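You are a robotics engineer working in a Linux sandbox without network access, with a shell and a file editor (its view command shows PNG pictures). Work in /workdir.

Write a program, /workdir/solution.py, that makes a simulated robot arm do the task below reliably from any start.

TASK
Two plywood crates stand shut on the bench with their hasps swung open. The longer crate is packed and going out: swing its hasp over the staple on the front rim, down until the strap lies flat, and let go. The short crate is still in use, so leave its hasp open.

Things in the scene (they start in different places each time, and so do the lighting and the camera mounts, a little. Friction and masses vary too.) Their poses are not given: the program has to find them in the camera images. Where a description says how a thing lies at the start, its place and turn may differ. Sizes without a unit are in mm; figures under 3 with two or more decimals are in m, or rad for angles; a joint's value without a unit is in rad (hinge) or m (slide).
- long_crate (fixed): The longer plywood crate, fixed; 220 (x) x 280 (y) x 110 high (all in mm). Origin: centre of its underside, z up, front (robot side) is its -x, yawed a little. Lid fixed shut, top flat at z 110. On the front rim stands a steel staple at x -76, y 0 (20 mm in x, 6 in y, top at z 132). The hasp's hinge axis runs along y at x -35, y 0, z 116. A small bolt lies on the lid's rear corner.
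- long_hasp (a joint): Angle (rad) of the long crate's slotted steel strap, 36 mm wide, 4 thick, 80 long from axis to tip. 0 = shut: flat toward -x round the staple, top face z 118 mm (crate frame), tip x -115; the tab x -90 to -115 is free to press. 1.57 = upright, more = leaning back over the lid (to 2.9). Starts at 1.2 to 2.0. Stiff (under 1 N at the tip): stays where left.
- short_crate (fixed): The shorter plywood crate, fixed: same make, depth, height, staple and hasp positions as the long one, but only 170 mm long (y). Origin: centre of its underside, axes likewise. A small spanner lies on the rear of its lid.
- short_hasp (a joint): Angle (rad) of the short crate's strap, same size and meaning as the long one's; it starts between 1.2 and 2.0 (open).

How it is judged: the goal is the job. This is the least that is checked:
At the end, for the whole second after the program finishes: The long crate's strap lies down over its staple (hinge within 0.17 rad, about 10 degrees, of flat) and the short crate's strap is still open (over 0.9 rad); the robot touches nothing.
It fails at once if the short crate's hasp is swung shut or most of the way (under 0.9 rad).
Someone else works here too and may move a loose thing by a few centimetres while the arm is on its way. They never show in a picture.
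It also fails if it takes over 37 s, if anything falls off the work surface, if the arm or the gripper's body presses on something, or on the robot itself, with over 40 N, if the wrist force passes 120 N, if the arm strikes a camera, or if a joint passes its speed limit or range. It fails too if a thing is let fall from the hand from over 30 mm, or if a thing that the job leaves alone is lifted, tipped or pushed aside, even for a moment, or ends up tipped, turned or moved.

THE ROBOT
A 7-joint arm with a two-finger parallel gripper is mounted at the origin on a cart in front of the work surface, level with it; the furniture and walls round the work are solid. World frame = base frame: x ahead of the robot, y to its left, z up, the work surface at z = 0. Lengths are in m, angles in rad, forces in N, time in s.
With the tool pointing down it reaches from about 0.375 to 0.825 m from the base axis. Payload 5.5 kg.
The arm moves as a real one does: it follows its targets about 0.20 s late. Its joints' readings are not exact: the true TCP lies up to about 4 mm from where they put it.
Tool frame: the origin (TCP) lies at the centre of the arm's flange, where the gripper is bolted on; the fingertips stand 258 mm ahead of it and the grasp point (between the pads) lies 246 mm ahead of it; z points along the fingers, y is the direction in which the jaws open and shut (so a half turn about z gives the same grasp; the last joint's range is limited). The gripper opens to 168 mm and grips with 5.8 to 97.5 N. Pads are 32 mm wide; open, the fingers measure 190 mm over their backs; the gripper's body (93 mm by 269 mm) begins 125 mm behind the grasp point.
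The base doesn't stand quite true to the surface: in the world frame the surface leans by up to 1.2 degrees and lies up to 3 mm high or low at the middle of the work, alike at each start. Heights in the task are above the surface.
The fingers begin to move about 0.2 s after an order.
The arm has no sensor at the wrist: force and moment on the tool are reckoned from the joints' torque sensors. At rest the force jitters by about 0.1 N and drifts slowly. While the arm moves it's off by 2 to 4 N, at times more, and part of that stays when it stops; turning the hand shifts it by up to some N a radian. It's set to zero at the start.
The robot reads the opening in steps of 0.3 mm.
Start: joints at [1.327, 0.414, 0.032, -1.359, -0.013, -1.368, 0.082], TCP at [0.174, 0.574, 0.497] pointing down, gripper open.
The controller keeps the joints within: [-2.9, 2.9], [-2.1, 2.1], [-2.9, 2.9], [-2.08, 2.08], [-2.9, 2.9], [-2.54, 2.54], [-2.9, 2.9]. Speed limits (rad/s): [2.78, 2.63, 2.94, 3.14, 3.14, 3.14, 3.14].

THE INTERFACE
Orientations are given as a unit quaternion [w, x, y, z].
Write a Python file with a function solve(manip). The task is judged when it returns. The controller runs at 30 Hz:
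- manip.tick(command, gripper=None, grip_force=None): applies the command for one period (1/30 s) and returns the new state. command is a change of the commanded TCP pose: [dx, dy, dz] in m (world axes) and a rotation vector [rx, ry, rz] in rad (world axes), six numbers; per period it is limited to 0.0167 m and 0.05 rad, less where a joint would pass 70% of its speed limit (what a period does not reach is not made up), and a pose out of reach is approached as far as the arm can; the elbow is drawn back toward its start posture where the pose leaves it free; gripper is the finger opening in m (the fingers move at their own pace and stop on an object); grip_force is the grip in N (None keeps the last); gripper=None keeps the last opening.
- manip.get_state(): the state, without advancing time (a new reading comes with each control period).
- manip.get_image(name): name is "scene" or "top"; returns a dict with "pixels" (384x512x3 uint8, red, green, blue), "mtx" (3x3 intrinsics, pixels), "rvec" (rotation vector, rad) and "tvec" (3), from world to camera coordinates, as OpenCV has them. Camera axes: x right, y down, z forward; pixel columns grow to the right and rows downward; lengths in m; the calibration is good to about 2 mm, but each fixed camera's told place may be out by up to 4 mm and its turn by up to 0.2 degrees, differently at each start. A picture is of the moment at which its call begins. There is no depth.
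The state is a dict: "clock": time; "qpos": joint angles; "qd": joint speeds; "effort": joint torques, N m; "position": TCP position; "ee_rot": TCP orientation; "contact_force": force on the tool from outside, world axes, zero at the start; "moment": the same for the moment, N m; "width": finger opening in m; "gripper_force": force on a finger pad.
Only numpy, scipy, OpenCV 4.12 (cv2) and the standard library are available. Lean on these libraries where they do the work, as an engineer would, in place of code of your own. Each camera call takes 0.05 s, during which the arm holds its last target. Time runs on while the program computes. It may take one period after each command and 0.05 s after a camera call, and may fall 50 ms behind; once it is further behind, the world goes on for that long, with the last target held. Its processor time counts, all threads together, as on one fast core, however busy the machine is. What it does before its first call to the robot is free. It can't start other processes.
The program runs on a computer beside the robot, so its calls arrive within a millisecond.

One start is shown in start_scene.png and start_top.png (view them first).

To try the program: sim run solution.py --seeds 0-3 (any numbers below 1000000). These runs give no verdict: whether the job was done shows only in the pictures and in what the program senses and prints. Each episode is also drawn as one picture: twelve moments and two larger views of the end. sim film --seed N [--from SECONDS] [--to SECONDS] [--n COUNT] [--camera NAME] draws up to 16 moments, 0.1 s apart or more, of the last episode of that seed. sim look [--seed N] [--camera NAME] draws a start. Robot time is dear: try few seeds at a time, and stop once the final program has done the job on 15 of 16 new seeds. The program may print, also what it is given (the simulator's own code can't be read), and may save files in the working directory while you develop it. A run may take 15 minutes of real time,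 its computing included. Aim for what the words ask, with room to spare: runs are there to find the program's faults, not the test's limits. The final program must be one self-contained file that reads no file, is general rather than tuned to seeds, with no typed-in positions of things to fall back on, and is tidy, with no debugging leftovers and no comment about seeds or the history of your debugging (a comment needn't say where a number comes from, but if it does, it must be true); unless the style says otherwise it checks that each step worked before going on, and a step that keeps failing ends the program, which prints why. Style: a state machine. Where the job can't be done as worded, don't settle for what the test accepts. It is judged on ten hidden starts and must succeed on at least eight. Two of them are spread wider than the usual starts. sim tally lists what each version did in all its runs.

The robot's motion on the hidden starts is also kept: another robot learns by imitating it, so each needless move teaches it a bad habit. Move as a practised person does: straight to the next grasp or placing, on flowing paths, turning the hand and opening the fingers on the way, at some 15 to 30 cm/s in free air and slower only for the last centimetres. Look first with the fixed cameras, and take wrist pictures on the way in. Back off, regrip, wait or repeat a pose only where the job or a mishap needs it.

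View /workdir/start_scene.png

View /workdir/start_top.png

```bash
cd /workdir; ls -la; sim --help; python3 -c "import scipy,numpy,cv2;print(scipy.__version__,numpy.__version__,cv2.__version__)"; nproc
```

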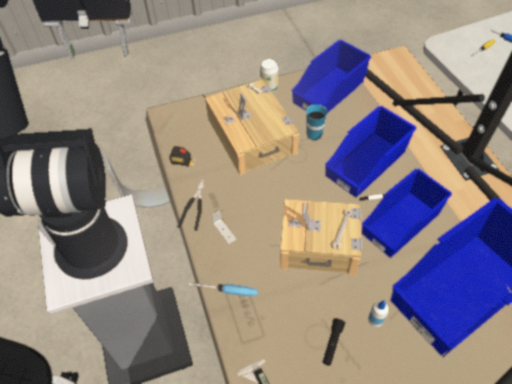

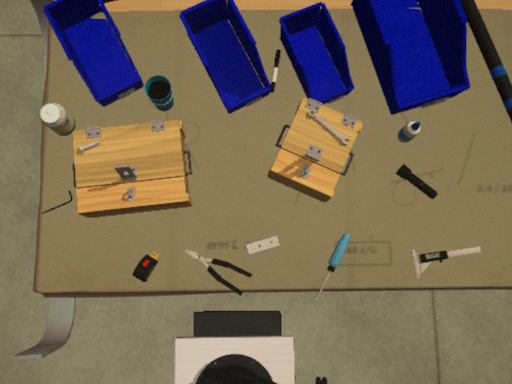

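```text
total 600
drwxr-xr-x  3 agent agent   4096 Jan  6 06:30 .
drwxr-xr-x 23 root  root    4096 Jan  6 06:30 ..
drwxr-xr-x  2 agent agent   4096 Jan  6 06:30 pics
-rw-r--r--  1 agent agent 289624 Jan  1  1970 start_scene.png
-rw-r--r--  1 agent agent 308216 Jan  1  1970 start_top.png
usage: sim [-h] {run,look,film,tally} ...

positional arguments:
  {run,look,film,tally}

options:
  -h, --help            show this help message and exit
1.16.1 2.3.5 4.12.0
4
```

```bash
cd /workdir; for c in run look film tally; do sim $c --help; done; ls pics; sim look --seed 1; sim look --seed 2 --camera top; ls pics
python3 -c "
import cv2,numpy as np
a=cv2.imread('start_top.png');b=cv2.imread('start_scene.png')
A=cv2.resize(a[80:230,60:380],None,fx=4,fy=4,interpolation=cv2.INTER_CUBIC)
B=cv2.resize(b[60:290,130:450],None,fx=4,fy=4,interpolation=cv2.INTER_CUBIC)
cv2.imwrite('/tmp/z.png',np.vstack([A,B]))"
```

View /tmp/z.png

```text
usage: sim run [-h] [--seeds SEEDS] [--film] program

positional arguments:
  program

options:
  -h, --help     show this help message and exit
  --seeds SEEDS
  --film
usage: sim look [-h] [--seed SEED] [--camera CAMERA]

options:
  -h, --help       show this help message and exit
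  --seed SEED
  --camera CAMERA
usage: sim film [-h] [--seed SEED] [--from START] [--to STOP] [--n N]
                [--camera CAMERA]

options:
  -h, --help       show this help message and exit
  --seed SEED
  --from START
  --to STOP
  --n N
  --camera CAMERA
usage: sim tally [-h] [program]

positional arguments:
  program

options:
  -h, --help  show this help message and exit
picture: /workdir/pics/look_1.png
picture: /workdir/pics/look_2.png
look_1.png
look_2.png
```

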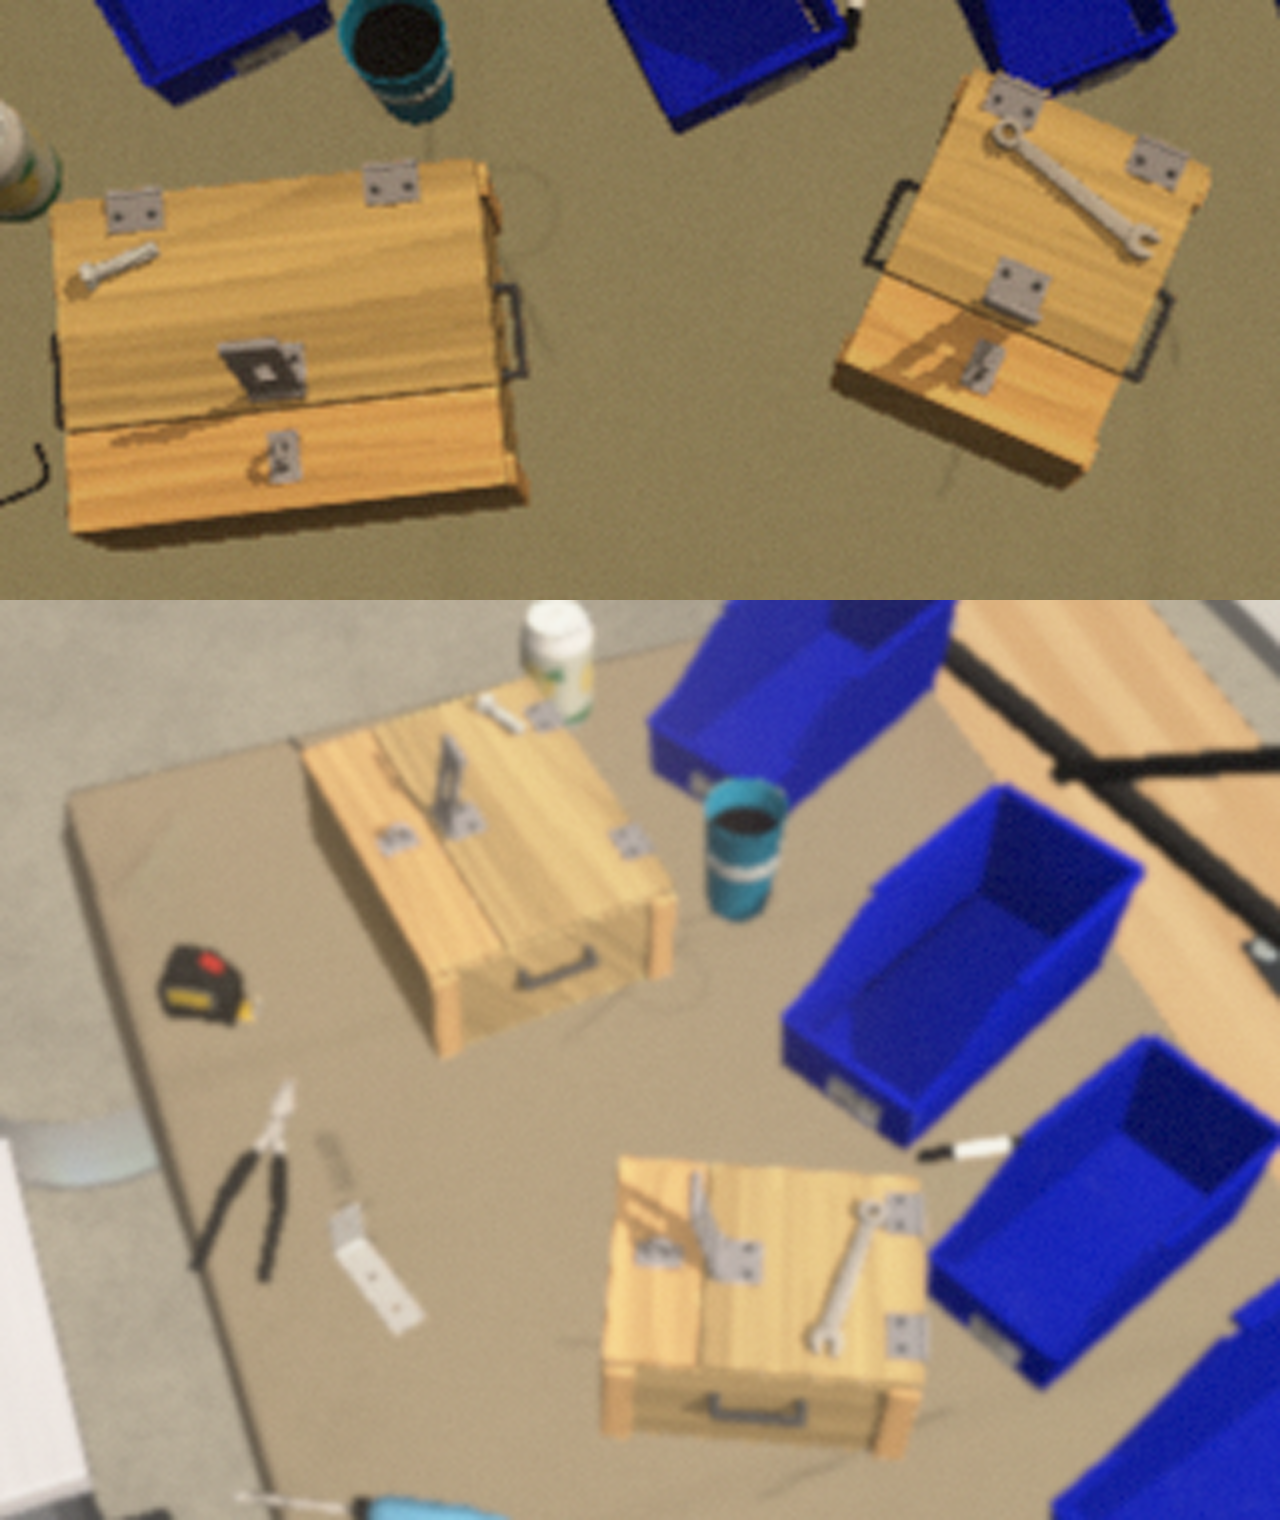

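```bash
cd /workdir; for s in 3 4 5 6 7 8 9 10 11 12 13 14; do sim look --seed $s --camera top >/dev/null; done; python3 -c "
import cv2,numpy as np
print(cv2.imread('pics/look_1.png').shape,cv2.imread('pics/look_2.png').shape)
I=[cv2.resize(cv2.imread(f'pics/look_{s}.png'),(512,384)) for s in range(3,15)]
cv2.imwrite('/tmp/z.png',np.vstack([np.hstack(I[i:i+3]) for i in range(0,12,3)]))"
```

View /tmp/z.png

View /workdir/pics/look_1.png

```text
(384, 512, 3) (384, 512, 3)
```

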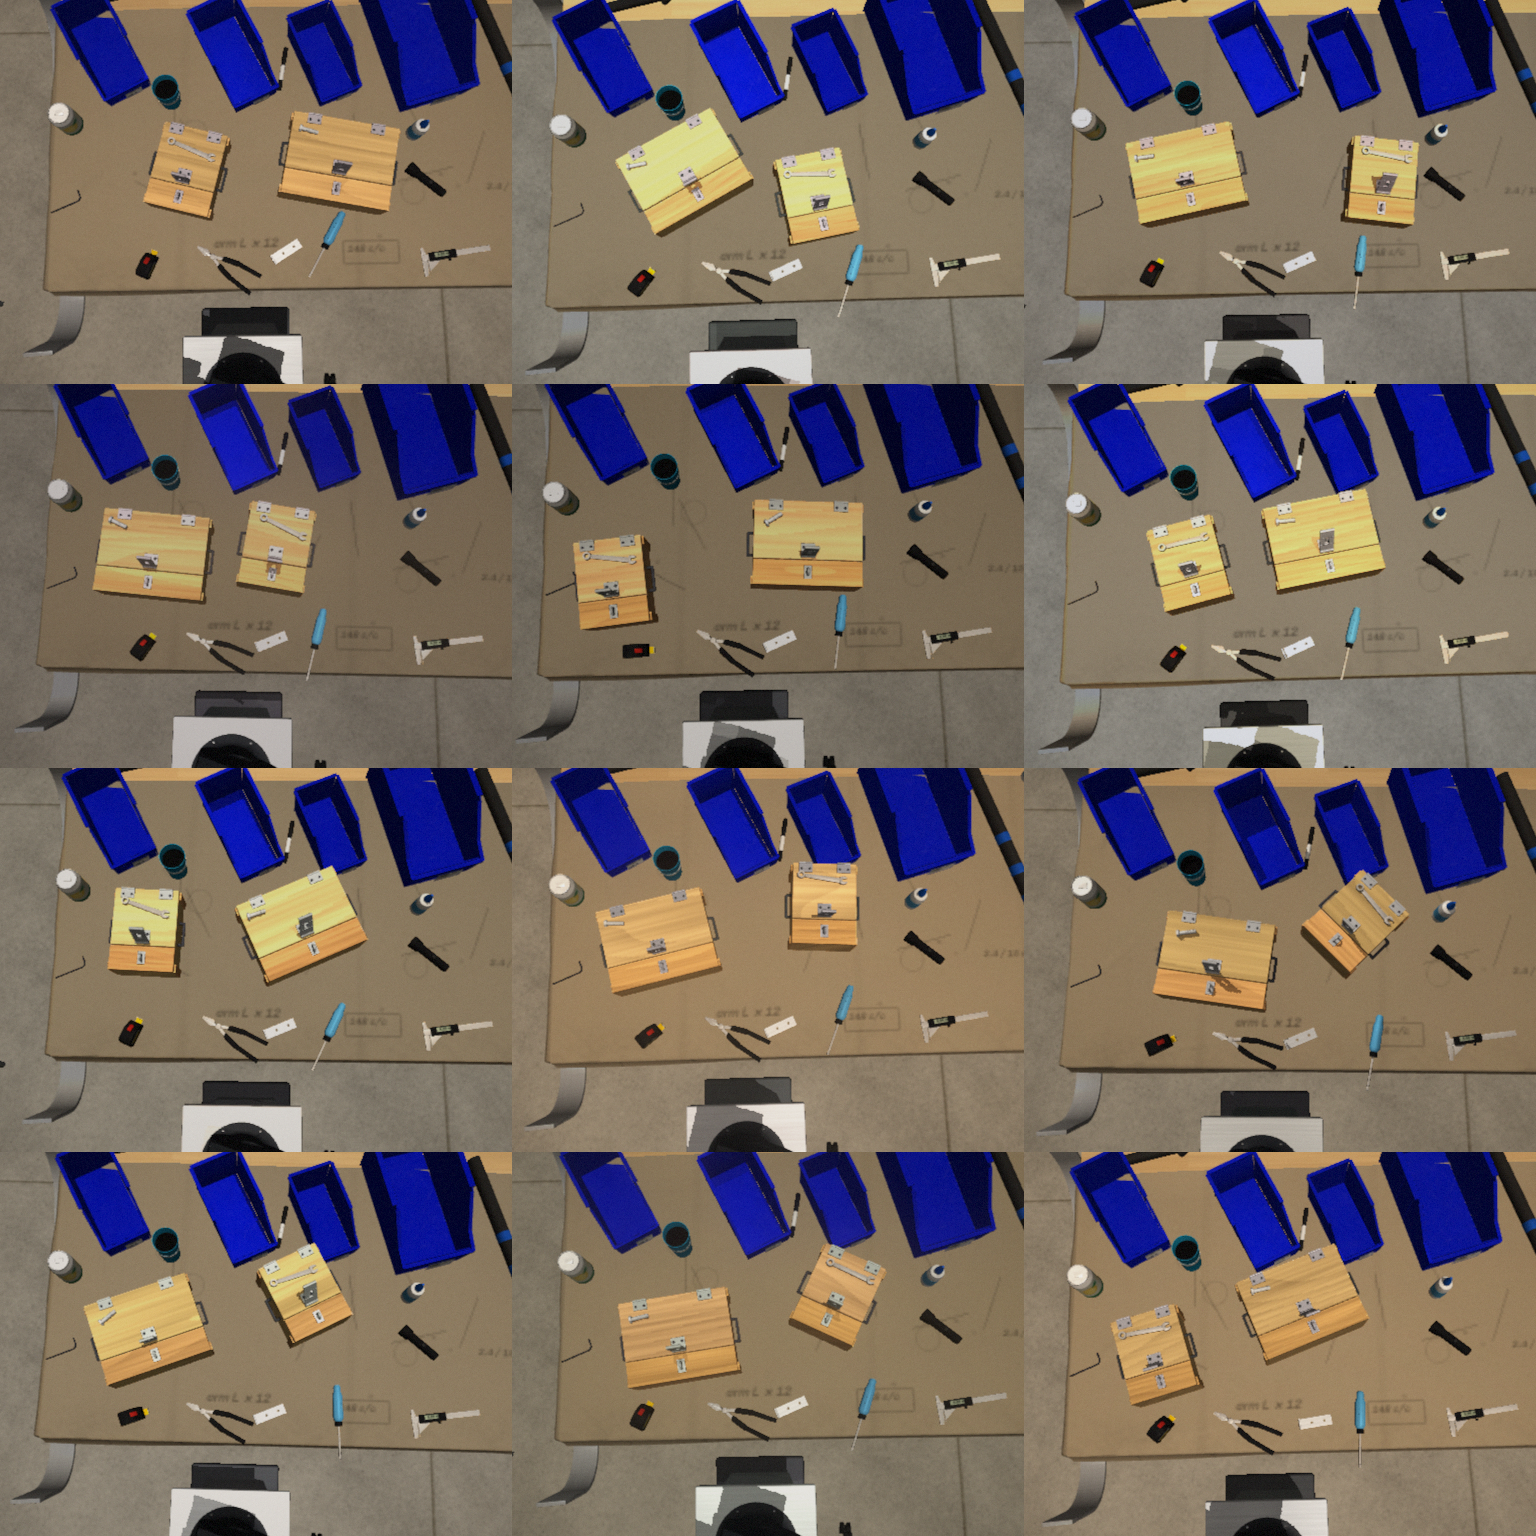

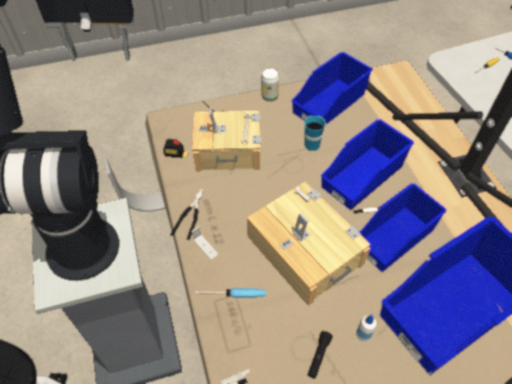

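```bash
cd /workdir; mkdir -p data; cat > capture.py <<'E'
import numpy as np, pickle, os
def solve(manip):
    d={n:manip.get_image(n) for n in ("top","scene")}
    d["state"]=manip.get_state()
    k=len(os.listdir("data"))
    import time
    pickle.dump(d,open(f"data/{time.time_ns()}_{os.getpid()}.pkl","wb"))
    print(d["state"]); print({n:{k:v for k,v in d[n].items() if k!="pixels"} for n in ("top","scene")})
E
time sim run capture.py --seeds 0-1; ls data pics
```

```text
seed 0: ran (1.4 s)
  peaks (forces smoothed over 0.04 s; joint_speed as a share of its limit): {'wrist_N': 0.05, 'joint_speed': 0.0}
  printed:
    {'clock': 0.1, 'qpos': array([ 1.32648476,  0.41457984,  0.03214128, -1.35975127, -0.01313555,
           -1.36839988,  0.08150281]), 'qd': array([ 1.22979367e-04,  3.39725767e-04, -4.44834656e-05,  4.12763322e-03,
           -3.06485389e-03, -6.27663493e-04, -8.64670243e-05]), 'effort': array([ 8.00411860e-01, -7.02481287e+01, -3.26818054e+00,  2.89993555e+01,
           -1.64621342e+00, -1.67427259e-02,  4.85877872e-03]), 'position': array([0.17371016, 0.57428988, 0.49599525]), 'ee_rot': array([ 2.76809393e-04,  8.02974268e-01,  5.96013513e-01, -3.76150578e-04]), 'contact_force': array([ 0.04884901, -0.14034846,  0.027243  ]), 'moment': array([-0.00967559, -0.01172083,  0.00872884]), 'gripper_force': 0.0, 'width': 0.16768}
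    {'top': {'mtx': array([[509.87825045,   0.        , 246.98497434],
           [  0.        , 509.87825045, 192.16759678],
           [  0.        ,   0.        ,   1.        ]]), 'rvec': array([ 2.13653063, -2.12675309,  0.19617325]), 'tvec': array([-0.01376489,  0.54907121,  1.31177793])}, 'scene': {'mtx': array([[500.55015928,   0.        , 259.56122127],
           [  0.        , 500.55015928, 192.47764657],
           [  0.        ,   0.        ,   1.        ]]), 'rvec': array([ 2.47247241, -0.37000539,  0.11244887]), 'tvec': array([-0.5014931 ,  0.14915471,  1.52319127])}}
seed 1: ran (1.4 s)
  peaks (forces smoothed over 0.04 s; joint_speed as a share of its limit): {'wrist_N': 0.05, 'joint_speed': 0.0}
  printed:
    {'clock': 0.1, 'qpos': array([ 1.32650156,  0.41458077,  0.03217293, -1.35976524, -0.01312026,
           -1.3684291 ,  0.08149768]), 'qd': array([ 7.08164540e-04,  1.47310825e-03,  8.54863849e-04, -3.19375417e-04,
            4.67154286e-05,  3.42006346e-04, -6.22614241e-04]), 'effort': array([ 7.65905234e-01, -7.02445563e+01, -3.29879122e+00,  2.90169346e+01,
           -1.66511756e+00, -1.10741204e-02,  2.80690531e-03]), 'position': array([0.17368182, 0.57429171, 0.49598649]), 'ee_rot': array([ 2.80783637e-04,  8.02959953e-01,  5.96032779e-01, -4.01735031e-04]), 'contact_force': array([ 0.20057808, -0.04711193,  0.02769829]), 'moment': array([-0.00860922,  0.00679037, -0.01072924]), 'gripper_force': 0.0, 'width': 0.16768}
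    {'top': {'mtx': array([[509.87825045,   0.        , 246.98497434],
           [  0.        , 509.87825045, 192.16759678],
           [  0.        ,   0.        ,   1.        ]]), 'rvec': array([ 2.12707242, -2.16692281,  0.17577392]), 'tvec': array([-0.02162319,  0.51879271,  1.32159315])}, 'scene': {'mtx': array([[500.55015928,   0.        , 259.56122127],
           [  0.        , 500.55015928, 192.47764657],
           [  0.        ,   0.        ,   1.        ]]), 'rvec': array([ 2.47176834, -0.36104024,  0.13546685]), 'tvec': array([-0.53427414,  0.16840045,  1.50605729])}}
2 run
data:
1799217107322713463_1044.pkl
1799217107826142023_1043.pkl

pics:
look_1.png
look_10.png
look_11.png
look_12.png
look_13.png
look_14.png
look_2.png
look_3.png
look_4.png
look_5.png
look_6.png
look_7.png
look_8.png
look_9.png

real	0m3.281s
user	0m0.031s
sys	0m0.001s
```

```bash
cd /workdir; rm data/*; cat > capture.py <<'E'
import numpy as np, pickle
def solve(manip):
    d={n:manip.get_image(n) for n in ("top","scene")}
    tag="%08d"%int(abs(d["top"]["tvec"][1])*1e8)
    pickle.dump(d,open(f"data/t{tag}.pkl","wb"))
    print("TAG",tag)
E
sim run capture.py --seeds 0-19 > cap.log; python3 - <<'E'
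import re,os
for s,t in re.findall(r"seed (\d+):.*?TAG (\d+)",open("cap.log").read(),re.S): os.rename(f"data/t{t}.pkl",f"data/s{s}.pkl")
import pickle,cv2,numpy as np
I=[pickle.load(open(f"data/s{s}.pkl","rb")) for s in range(20)]
for n in("top","scene"):
    R=cv2.Rodrigues(I[0][n]["rvec"])[0];print(n,-R.T@I[0][n]["tvec"])
J=[d["scene"]["pixels"][40:330,120:440,::-1] for d in I]
cv2.imwrite('/tmp/z.png',np.vstack([np.hstack(J[i:i+5]) for i in range(0,20,5)]))
E
```

View /tmp/z.png

```text
top [ 0.3093656  -0.0030764   1.38806105]
scene [ 0.25896399 -0.91099361  1.30264439]
```

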